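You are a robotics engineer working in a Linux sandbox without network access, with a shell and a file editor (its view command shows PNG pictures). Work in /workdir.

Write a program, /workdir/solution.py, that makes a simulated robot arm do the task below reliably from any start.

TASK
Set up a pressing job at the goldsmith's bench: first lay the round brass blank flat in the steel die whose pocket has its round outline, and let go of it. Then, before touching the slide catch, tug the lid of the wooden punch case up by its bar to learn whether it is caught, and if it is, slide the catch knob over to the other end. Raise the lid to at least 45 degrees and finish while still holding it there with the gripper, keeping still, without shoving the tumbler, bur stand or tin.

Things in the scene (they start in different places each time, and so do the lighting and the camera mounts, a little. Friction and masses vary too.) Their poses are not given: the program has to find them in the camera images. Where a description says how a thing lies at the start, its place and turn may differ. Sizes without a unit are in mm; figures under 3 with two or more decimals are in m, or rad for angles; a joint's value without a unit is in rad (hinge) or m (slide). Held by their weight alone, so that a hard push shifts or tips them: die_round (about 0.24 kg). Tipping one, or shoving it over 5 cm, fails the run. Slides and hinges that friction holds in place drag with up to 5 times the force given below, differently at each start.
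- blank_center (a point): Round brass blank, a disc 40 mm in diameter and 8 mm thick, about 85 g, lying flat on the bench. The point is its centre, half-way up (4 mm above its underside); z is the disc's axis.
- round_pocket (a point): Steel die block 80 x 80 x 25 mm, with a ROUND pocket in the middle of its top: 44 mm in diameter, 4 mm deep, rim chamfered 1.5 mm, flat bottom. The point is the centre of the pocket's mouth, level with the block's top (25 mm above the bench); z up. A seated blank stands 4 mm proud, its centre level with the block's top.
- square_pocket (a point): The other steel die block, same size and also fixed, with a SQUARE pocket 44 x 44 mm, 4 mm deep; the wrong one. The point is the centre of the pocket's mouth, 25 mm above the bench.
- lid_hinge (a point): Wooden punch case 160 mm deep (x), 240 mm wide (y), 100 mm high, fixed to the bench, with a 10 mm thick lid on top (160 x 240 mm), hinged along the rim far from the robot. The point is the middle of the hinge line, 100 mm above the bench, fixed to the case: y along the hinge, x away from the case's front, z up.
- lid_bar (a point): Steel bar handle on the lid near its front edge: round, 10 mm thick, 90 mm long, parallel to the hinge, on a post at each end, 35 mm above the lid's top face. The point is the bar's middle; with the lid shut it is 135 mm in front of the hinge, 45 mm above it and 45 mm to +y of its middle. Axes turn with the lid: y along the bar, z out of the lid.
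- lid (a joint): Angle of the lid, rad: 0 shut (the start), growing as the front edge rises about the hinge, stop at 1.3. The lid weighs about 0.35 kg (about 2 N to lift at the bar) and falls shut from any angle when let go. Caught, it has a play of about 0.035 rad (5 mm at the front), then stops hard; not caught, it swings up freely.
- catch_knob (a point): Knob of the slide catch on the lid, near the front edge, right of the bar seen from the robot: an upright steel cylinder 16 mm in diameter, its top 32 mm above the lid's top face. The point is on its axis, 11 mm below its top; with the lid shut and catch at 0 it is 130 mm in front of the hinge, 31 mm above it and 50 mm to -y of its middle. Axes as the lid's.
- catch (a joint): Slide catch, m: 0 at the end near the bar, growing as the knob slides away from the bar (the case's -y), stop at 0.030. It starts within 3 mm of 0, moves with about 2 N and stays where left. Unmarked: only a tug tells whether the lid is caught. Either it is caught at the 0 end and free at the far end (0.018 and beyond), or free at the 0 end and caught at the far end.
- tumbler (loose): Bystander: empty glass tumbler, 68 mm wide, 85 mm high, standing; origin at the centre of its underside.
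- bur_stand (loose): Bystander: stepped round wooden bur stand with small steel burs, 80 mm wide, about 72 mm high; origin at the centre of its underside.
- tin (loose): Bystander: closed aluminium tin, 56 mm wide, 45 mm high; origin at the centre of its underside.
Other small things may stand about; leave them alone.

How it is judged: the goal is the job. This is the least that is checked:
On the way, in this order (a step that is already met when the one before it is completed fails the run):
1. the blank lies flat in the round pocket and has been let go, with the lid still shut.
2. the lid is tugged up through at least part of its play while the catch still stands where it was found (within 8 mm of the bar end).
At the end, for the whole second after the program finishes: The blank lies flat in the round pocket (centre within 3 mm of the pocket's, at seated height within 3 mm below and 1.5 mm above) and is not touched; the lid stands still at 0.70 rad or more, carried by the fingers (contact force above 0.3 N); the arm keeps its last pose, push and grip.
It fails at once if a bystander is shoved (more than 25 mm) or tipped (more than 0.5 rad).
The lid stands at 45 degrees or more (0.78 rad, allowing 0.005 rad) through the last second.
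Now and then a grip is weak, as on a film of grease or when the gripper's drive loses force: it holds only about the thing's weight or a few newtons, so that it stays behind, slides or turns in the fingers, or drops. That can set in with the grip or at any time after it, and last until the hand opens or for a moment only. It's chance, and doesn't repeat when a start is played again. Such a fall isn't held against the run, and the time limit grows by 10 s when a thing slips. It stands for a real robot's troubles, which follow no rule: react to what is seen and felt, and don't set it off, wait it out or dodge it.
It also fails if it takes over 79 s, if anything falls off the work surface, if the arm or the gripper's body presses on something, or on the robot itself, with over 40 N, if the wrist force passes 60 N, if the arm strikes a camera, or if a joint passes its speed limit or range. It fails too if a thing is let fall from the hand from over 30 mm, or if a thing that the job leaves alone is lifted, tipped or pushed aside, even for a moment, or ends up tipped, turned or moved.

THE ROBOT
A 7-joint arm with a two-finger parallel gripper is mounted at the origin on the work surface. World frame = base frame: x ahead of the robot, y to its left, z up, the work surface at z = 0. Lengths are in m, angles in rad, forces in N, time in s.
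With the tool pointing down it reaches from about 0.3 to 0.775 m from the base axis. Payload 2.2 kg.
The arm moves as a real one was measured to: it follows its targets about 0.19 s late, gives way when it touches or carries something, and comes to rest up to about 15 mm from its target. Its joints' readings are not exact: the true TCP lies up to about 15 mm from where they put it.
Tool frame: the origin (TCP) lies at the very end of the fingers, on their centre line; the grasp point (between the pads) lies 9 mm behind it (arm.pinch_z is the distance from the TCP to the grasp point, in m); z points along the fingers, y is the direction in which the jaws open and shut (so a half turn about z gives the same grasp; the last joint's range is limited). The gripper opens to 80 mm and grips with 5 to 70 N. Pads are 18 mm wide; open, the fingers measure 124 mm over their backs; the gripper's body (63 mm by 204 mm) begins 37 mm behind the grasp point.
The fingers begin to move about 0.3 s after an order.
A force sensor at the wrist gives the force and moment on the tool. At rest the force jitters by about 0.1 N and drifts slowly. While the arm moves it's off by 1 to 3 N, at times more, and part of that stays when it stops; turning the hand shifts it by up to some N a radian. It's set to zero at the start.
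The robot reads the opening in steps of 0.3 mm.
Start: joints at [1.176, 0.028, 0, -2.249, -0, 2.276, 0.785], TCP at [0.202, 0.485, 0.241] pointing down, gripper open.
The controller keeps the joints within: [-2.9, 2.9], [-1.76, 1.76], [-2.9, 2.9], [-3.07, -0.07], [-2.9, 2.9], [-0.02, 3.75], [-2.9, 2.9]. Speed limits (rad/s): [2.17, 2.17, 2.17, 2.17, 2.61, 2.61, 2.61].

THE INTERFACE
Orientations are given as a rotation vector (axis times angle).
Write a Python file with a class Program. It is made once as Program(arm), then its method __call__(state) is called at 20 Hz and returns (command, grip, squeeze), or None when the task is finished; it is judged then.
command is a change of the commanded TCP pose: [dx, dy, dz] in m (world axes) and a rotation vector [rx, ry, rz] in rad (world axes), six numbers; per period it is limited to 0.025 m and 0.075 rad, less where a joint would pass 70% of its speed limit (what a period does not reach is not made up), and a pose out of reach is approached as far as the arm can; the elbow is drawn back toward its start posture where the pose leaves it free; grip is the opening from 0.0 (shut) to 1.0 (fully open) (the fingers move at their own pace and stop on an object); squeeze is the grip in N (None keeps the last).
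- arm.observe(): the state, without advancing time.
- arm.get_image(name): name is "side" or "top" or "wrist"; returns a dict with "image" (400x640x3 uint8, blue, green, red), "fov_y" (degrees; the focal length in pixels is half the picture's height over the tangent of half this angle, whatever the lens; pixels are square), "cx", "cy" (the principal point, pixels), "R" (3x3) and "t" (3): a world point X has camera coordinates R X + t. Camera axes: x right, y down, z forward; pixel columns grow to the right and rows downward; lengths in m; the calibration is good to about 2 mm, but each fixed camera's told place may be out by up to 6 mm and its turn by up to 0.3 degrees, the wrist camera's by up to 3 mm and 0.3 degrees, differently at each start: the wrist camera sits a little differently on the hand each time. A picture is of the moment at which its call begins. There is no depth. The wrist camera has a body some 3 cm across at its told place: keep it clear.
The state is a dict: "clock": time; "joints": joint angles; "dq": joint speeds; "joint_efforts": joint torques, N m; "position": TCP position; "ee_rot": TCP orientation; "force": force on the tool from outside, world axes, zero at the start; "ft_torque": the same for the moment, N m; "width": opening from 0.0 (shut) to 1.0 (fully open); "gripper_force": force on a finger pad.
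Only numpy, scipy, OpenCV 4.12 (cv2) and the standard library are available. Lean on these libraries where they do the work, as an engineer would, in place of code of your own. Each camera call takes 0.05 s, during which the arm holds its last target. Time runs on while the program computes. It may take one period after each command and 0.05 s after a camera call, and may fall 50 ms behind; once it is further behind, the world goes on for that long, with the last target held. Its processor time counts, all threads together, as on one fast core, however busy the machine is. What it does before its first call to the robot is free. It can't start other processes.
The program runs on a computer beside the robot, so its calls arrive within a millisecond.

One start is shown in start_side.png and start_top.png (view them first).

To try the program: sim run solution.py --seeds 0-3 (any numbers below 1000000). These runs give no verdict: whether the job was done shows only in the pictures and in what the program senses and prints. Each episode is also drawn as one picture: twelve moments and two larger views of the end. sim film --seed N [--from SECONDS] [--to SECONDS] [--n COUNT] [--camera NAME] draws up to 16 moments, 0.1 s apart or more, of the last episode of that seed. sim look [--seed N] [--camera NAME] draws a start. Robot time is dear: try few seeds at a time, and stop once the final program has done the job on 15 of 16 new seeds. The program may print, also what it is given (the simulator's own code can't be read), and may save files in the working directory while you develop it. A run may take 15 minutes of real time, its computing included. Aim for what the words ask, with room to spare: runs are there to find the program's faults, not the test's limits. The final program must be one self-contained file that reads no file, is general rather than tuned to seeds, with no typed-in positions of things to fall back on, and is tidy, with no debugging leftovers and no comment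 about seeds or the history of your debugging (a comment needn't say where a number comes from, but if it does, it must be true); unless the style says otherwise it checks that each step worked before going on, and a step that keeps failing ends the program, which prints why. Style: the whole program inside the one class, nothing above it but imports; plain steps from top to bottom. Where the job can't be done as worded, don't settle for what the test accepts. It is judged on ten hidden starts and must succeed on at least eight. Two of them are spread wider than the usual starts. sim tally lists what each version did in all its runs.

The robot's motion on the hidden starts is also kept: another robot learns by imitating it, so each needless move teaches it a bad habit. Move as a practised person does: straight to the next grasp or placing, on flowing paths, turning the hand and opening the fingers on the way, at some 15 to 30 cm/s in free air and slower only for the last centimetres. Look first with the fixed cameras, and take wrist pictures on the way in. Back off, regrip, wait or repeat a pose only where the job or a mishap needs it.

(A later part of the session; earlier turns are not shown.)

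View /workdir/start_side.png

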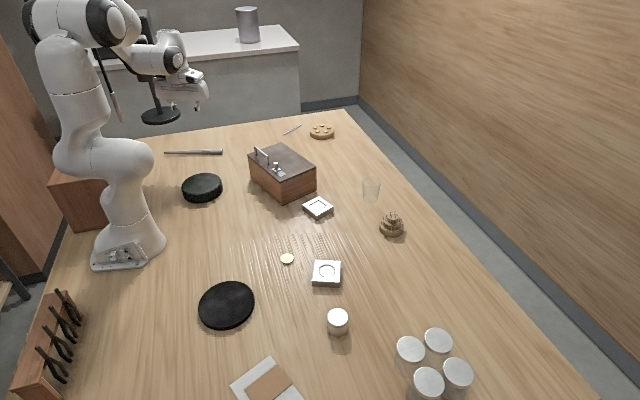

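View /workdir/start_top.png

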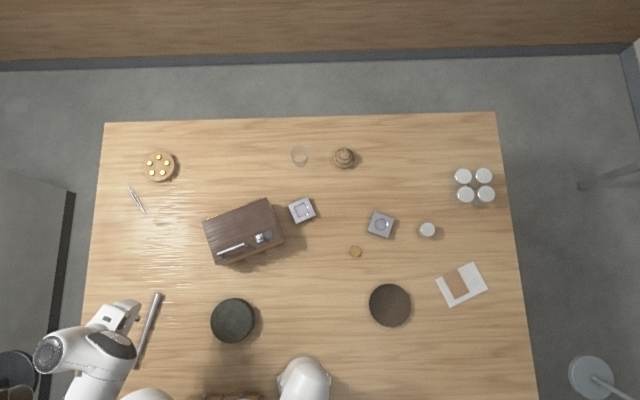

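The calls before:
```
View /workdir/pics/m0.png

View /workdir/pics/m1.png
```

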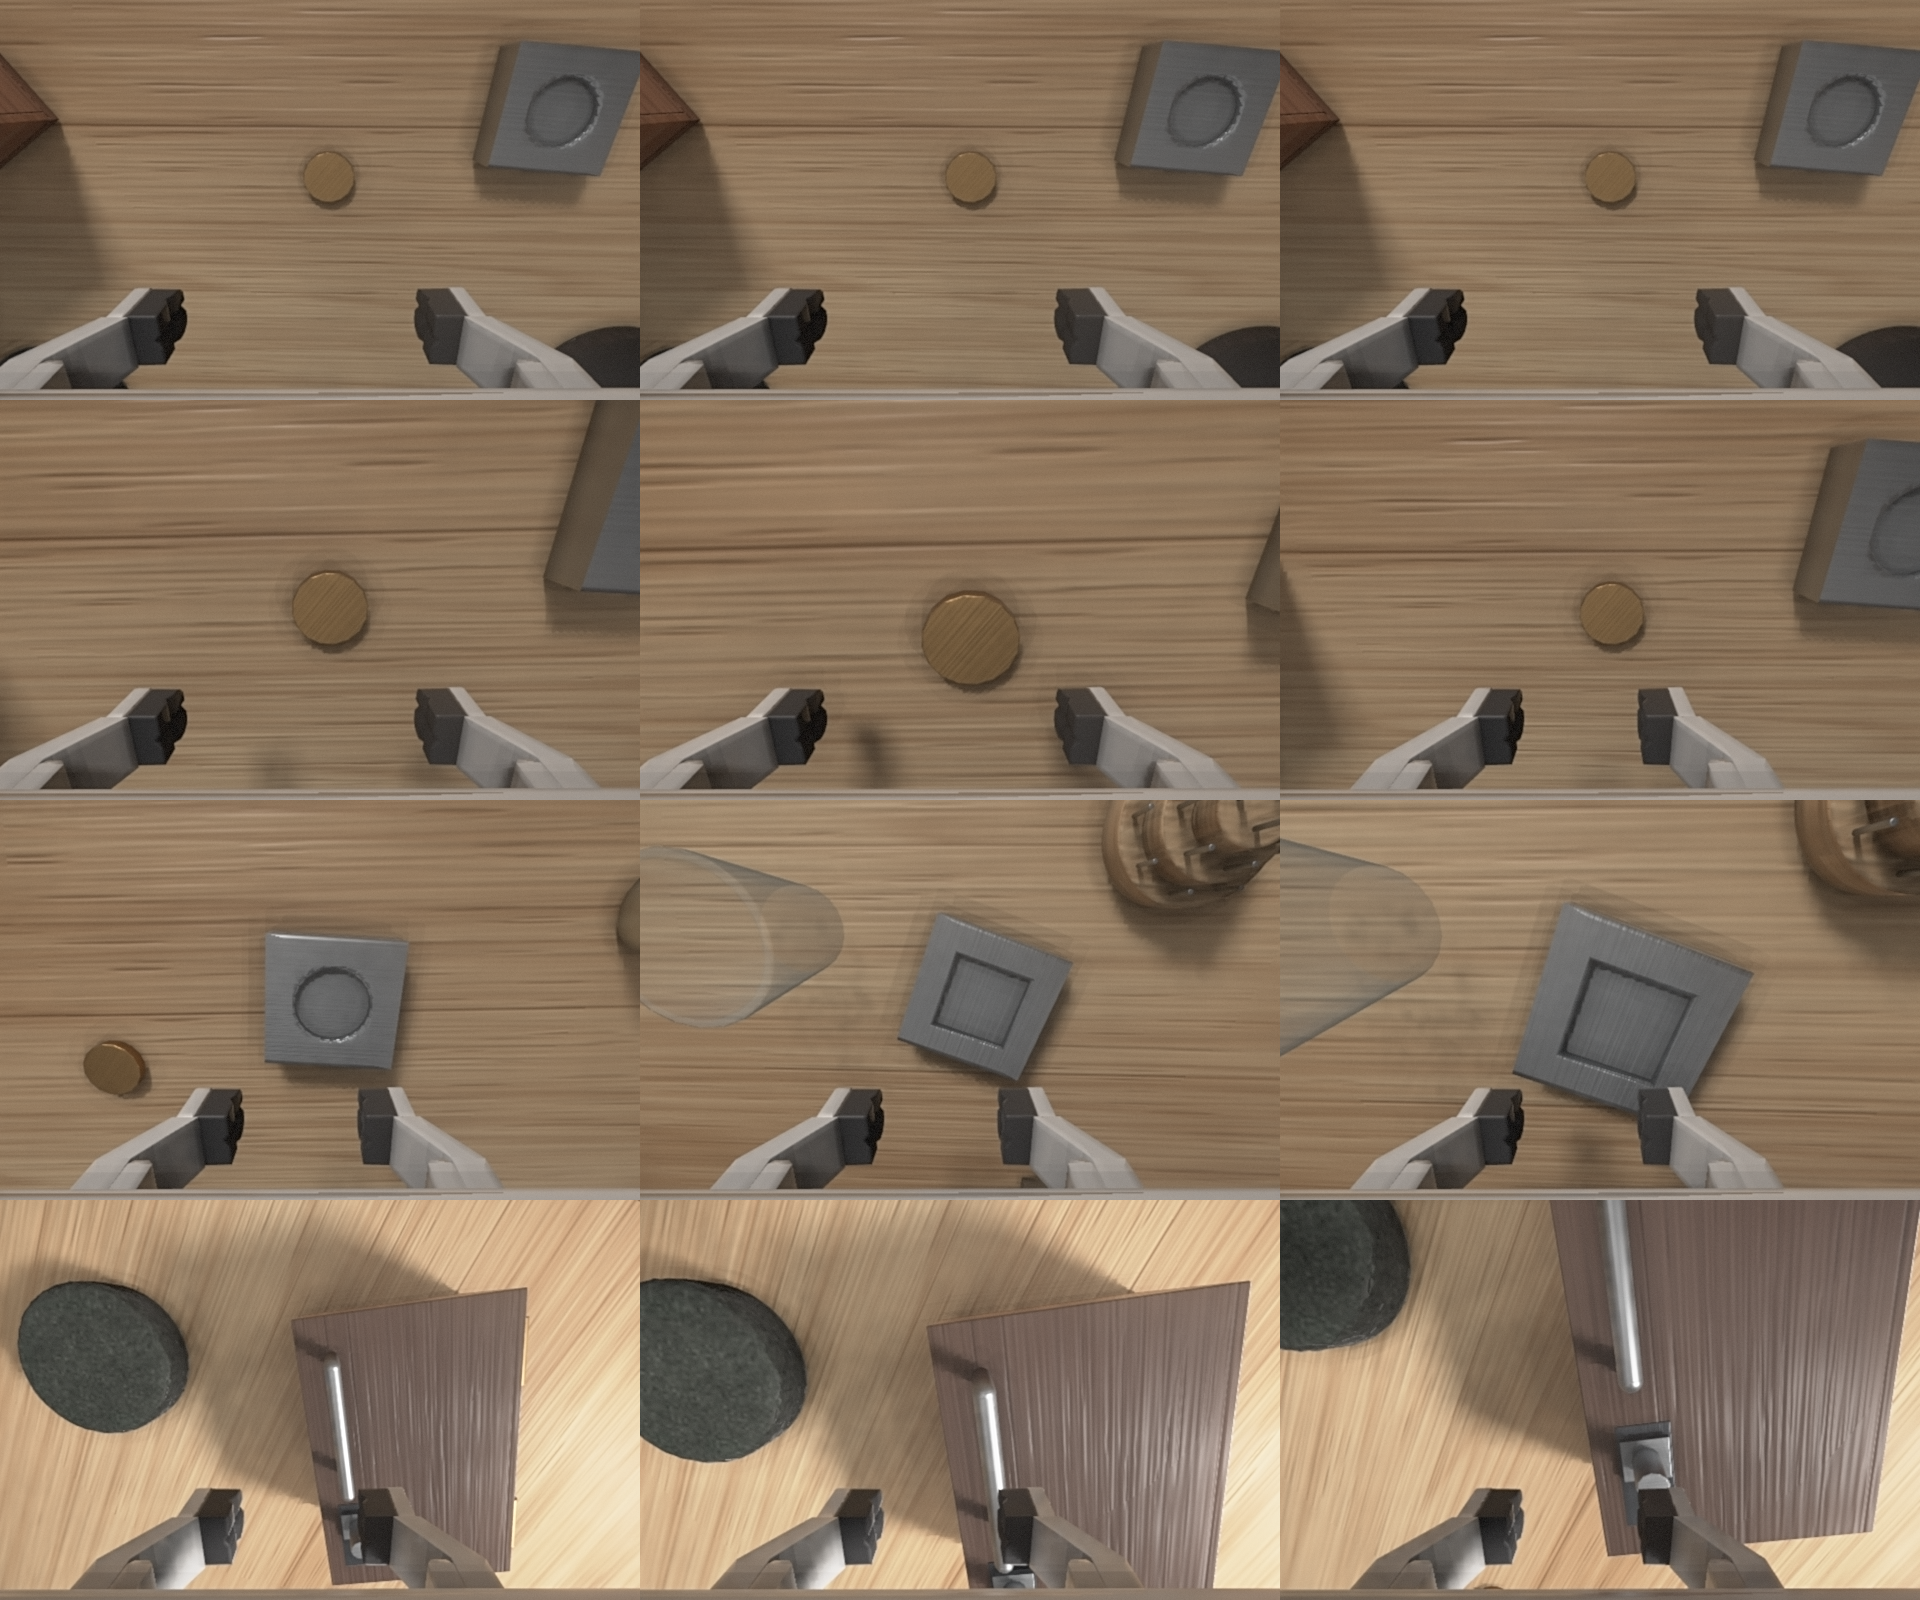

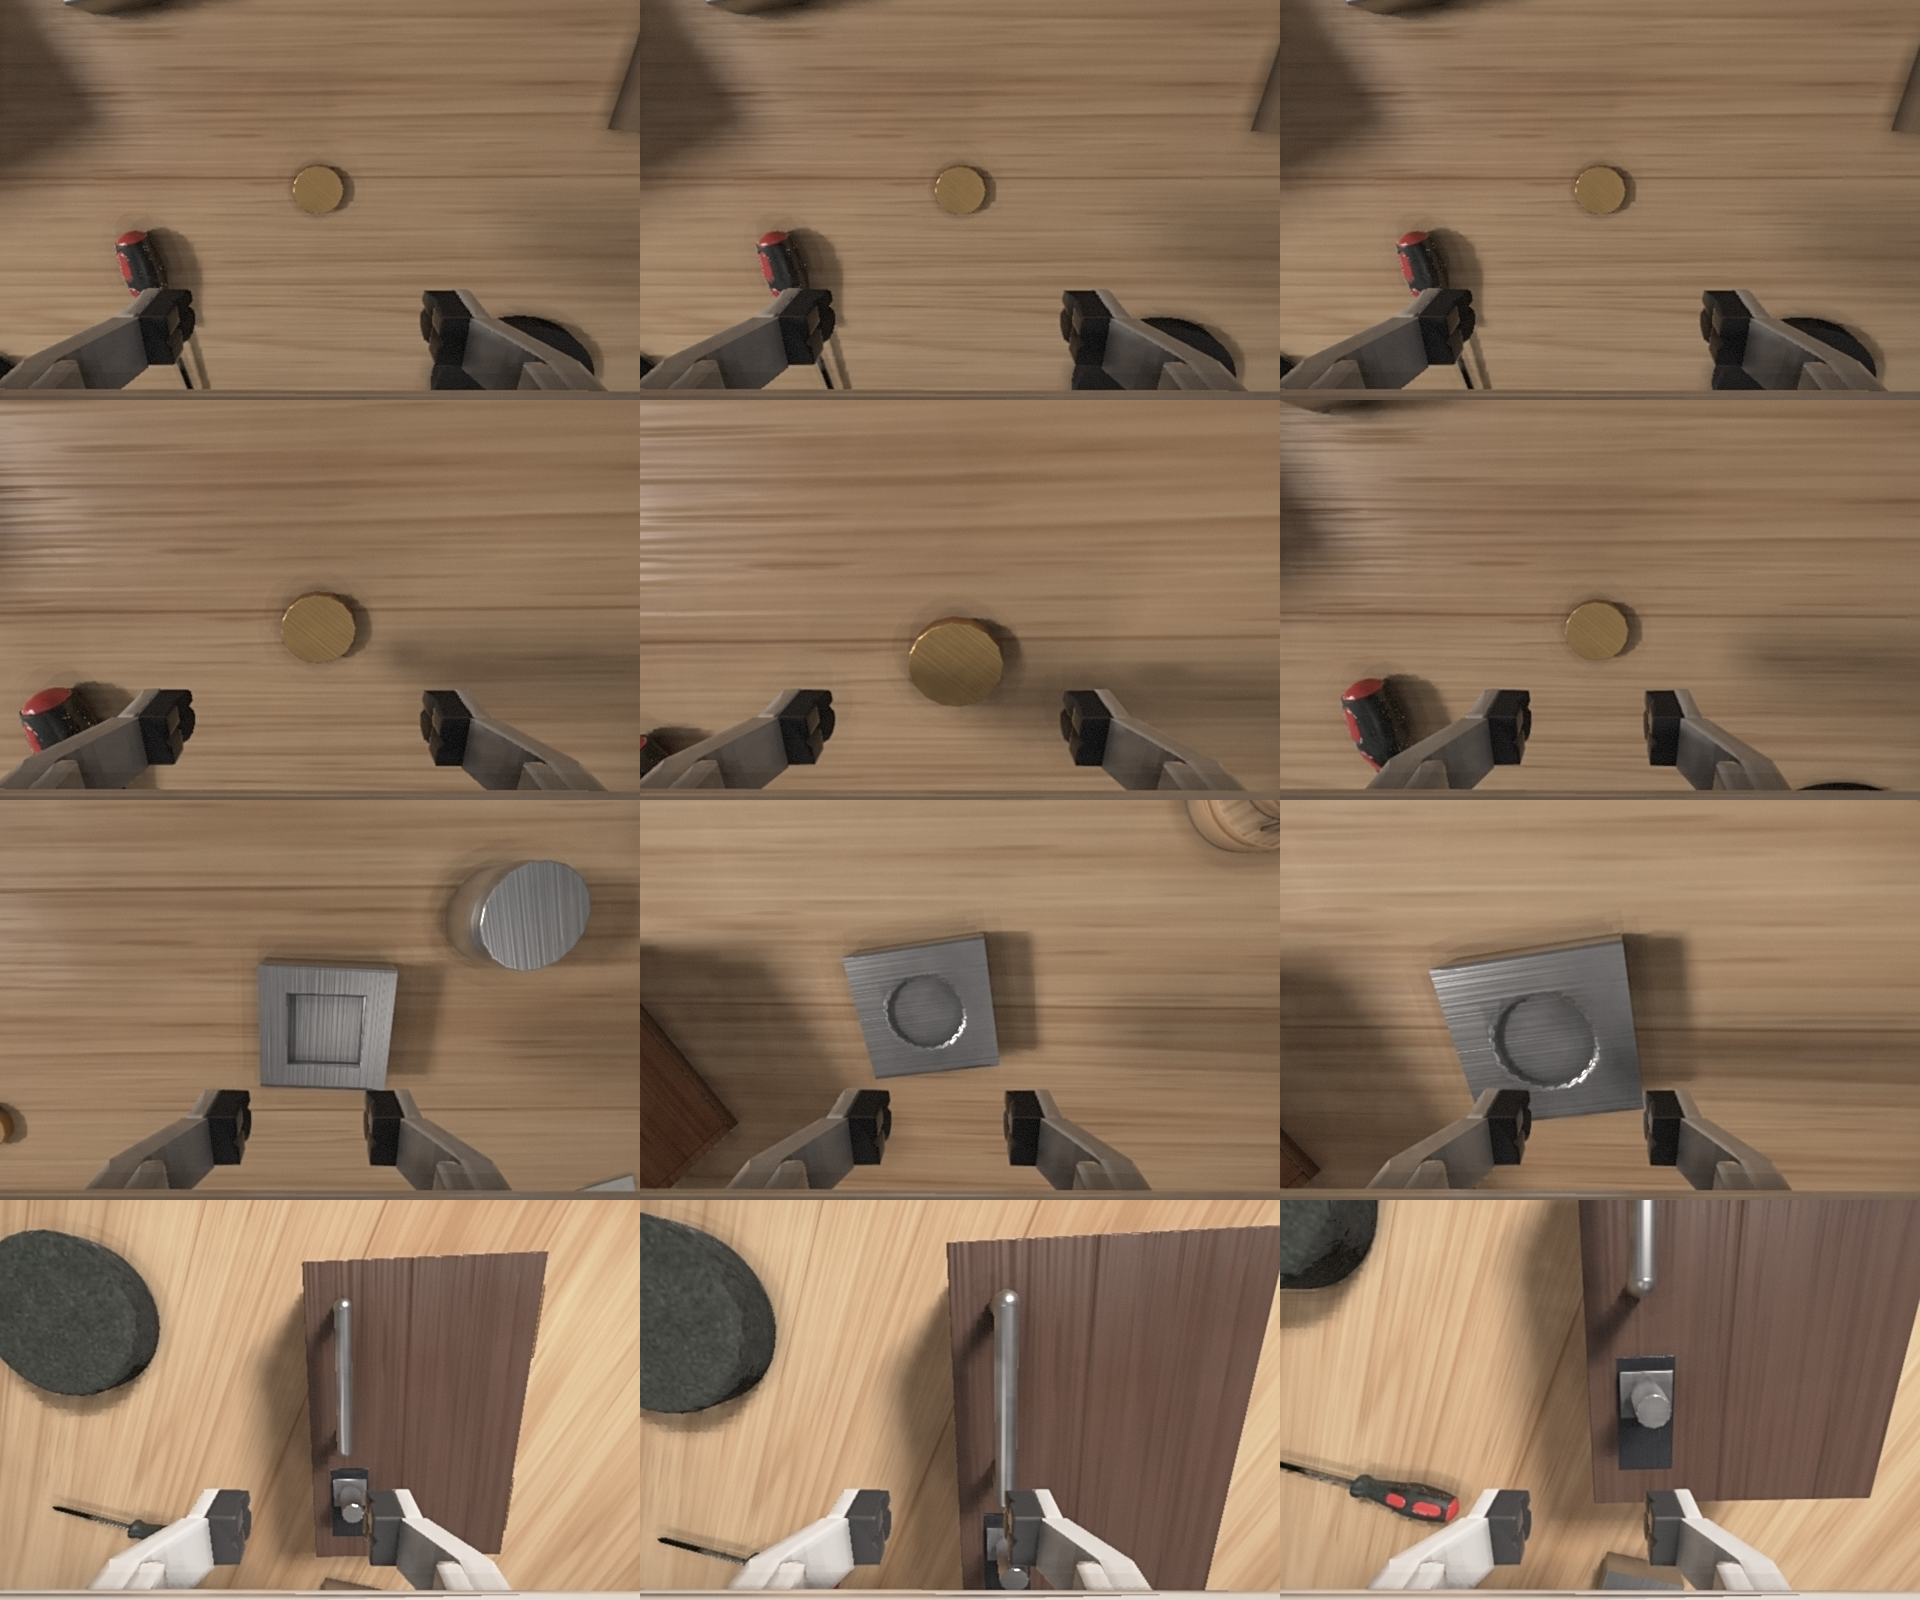

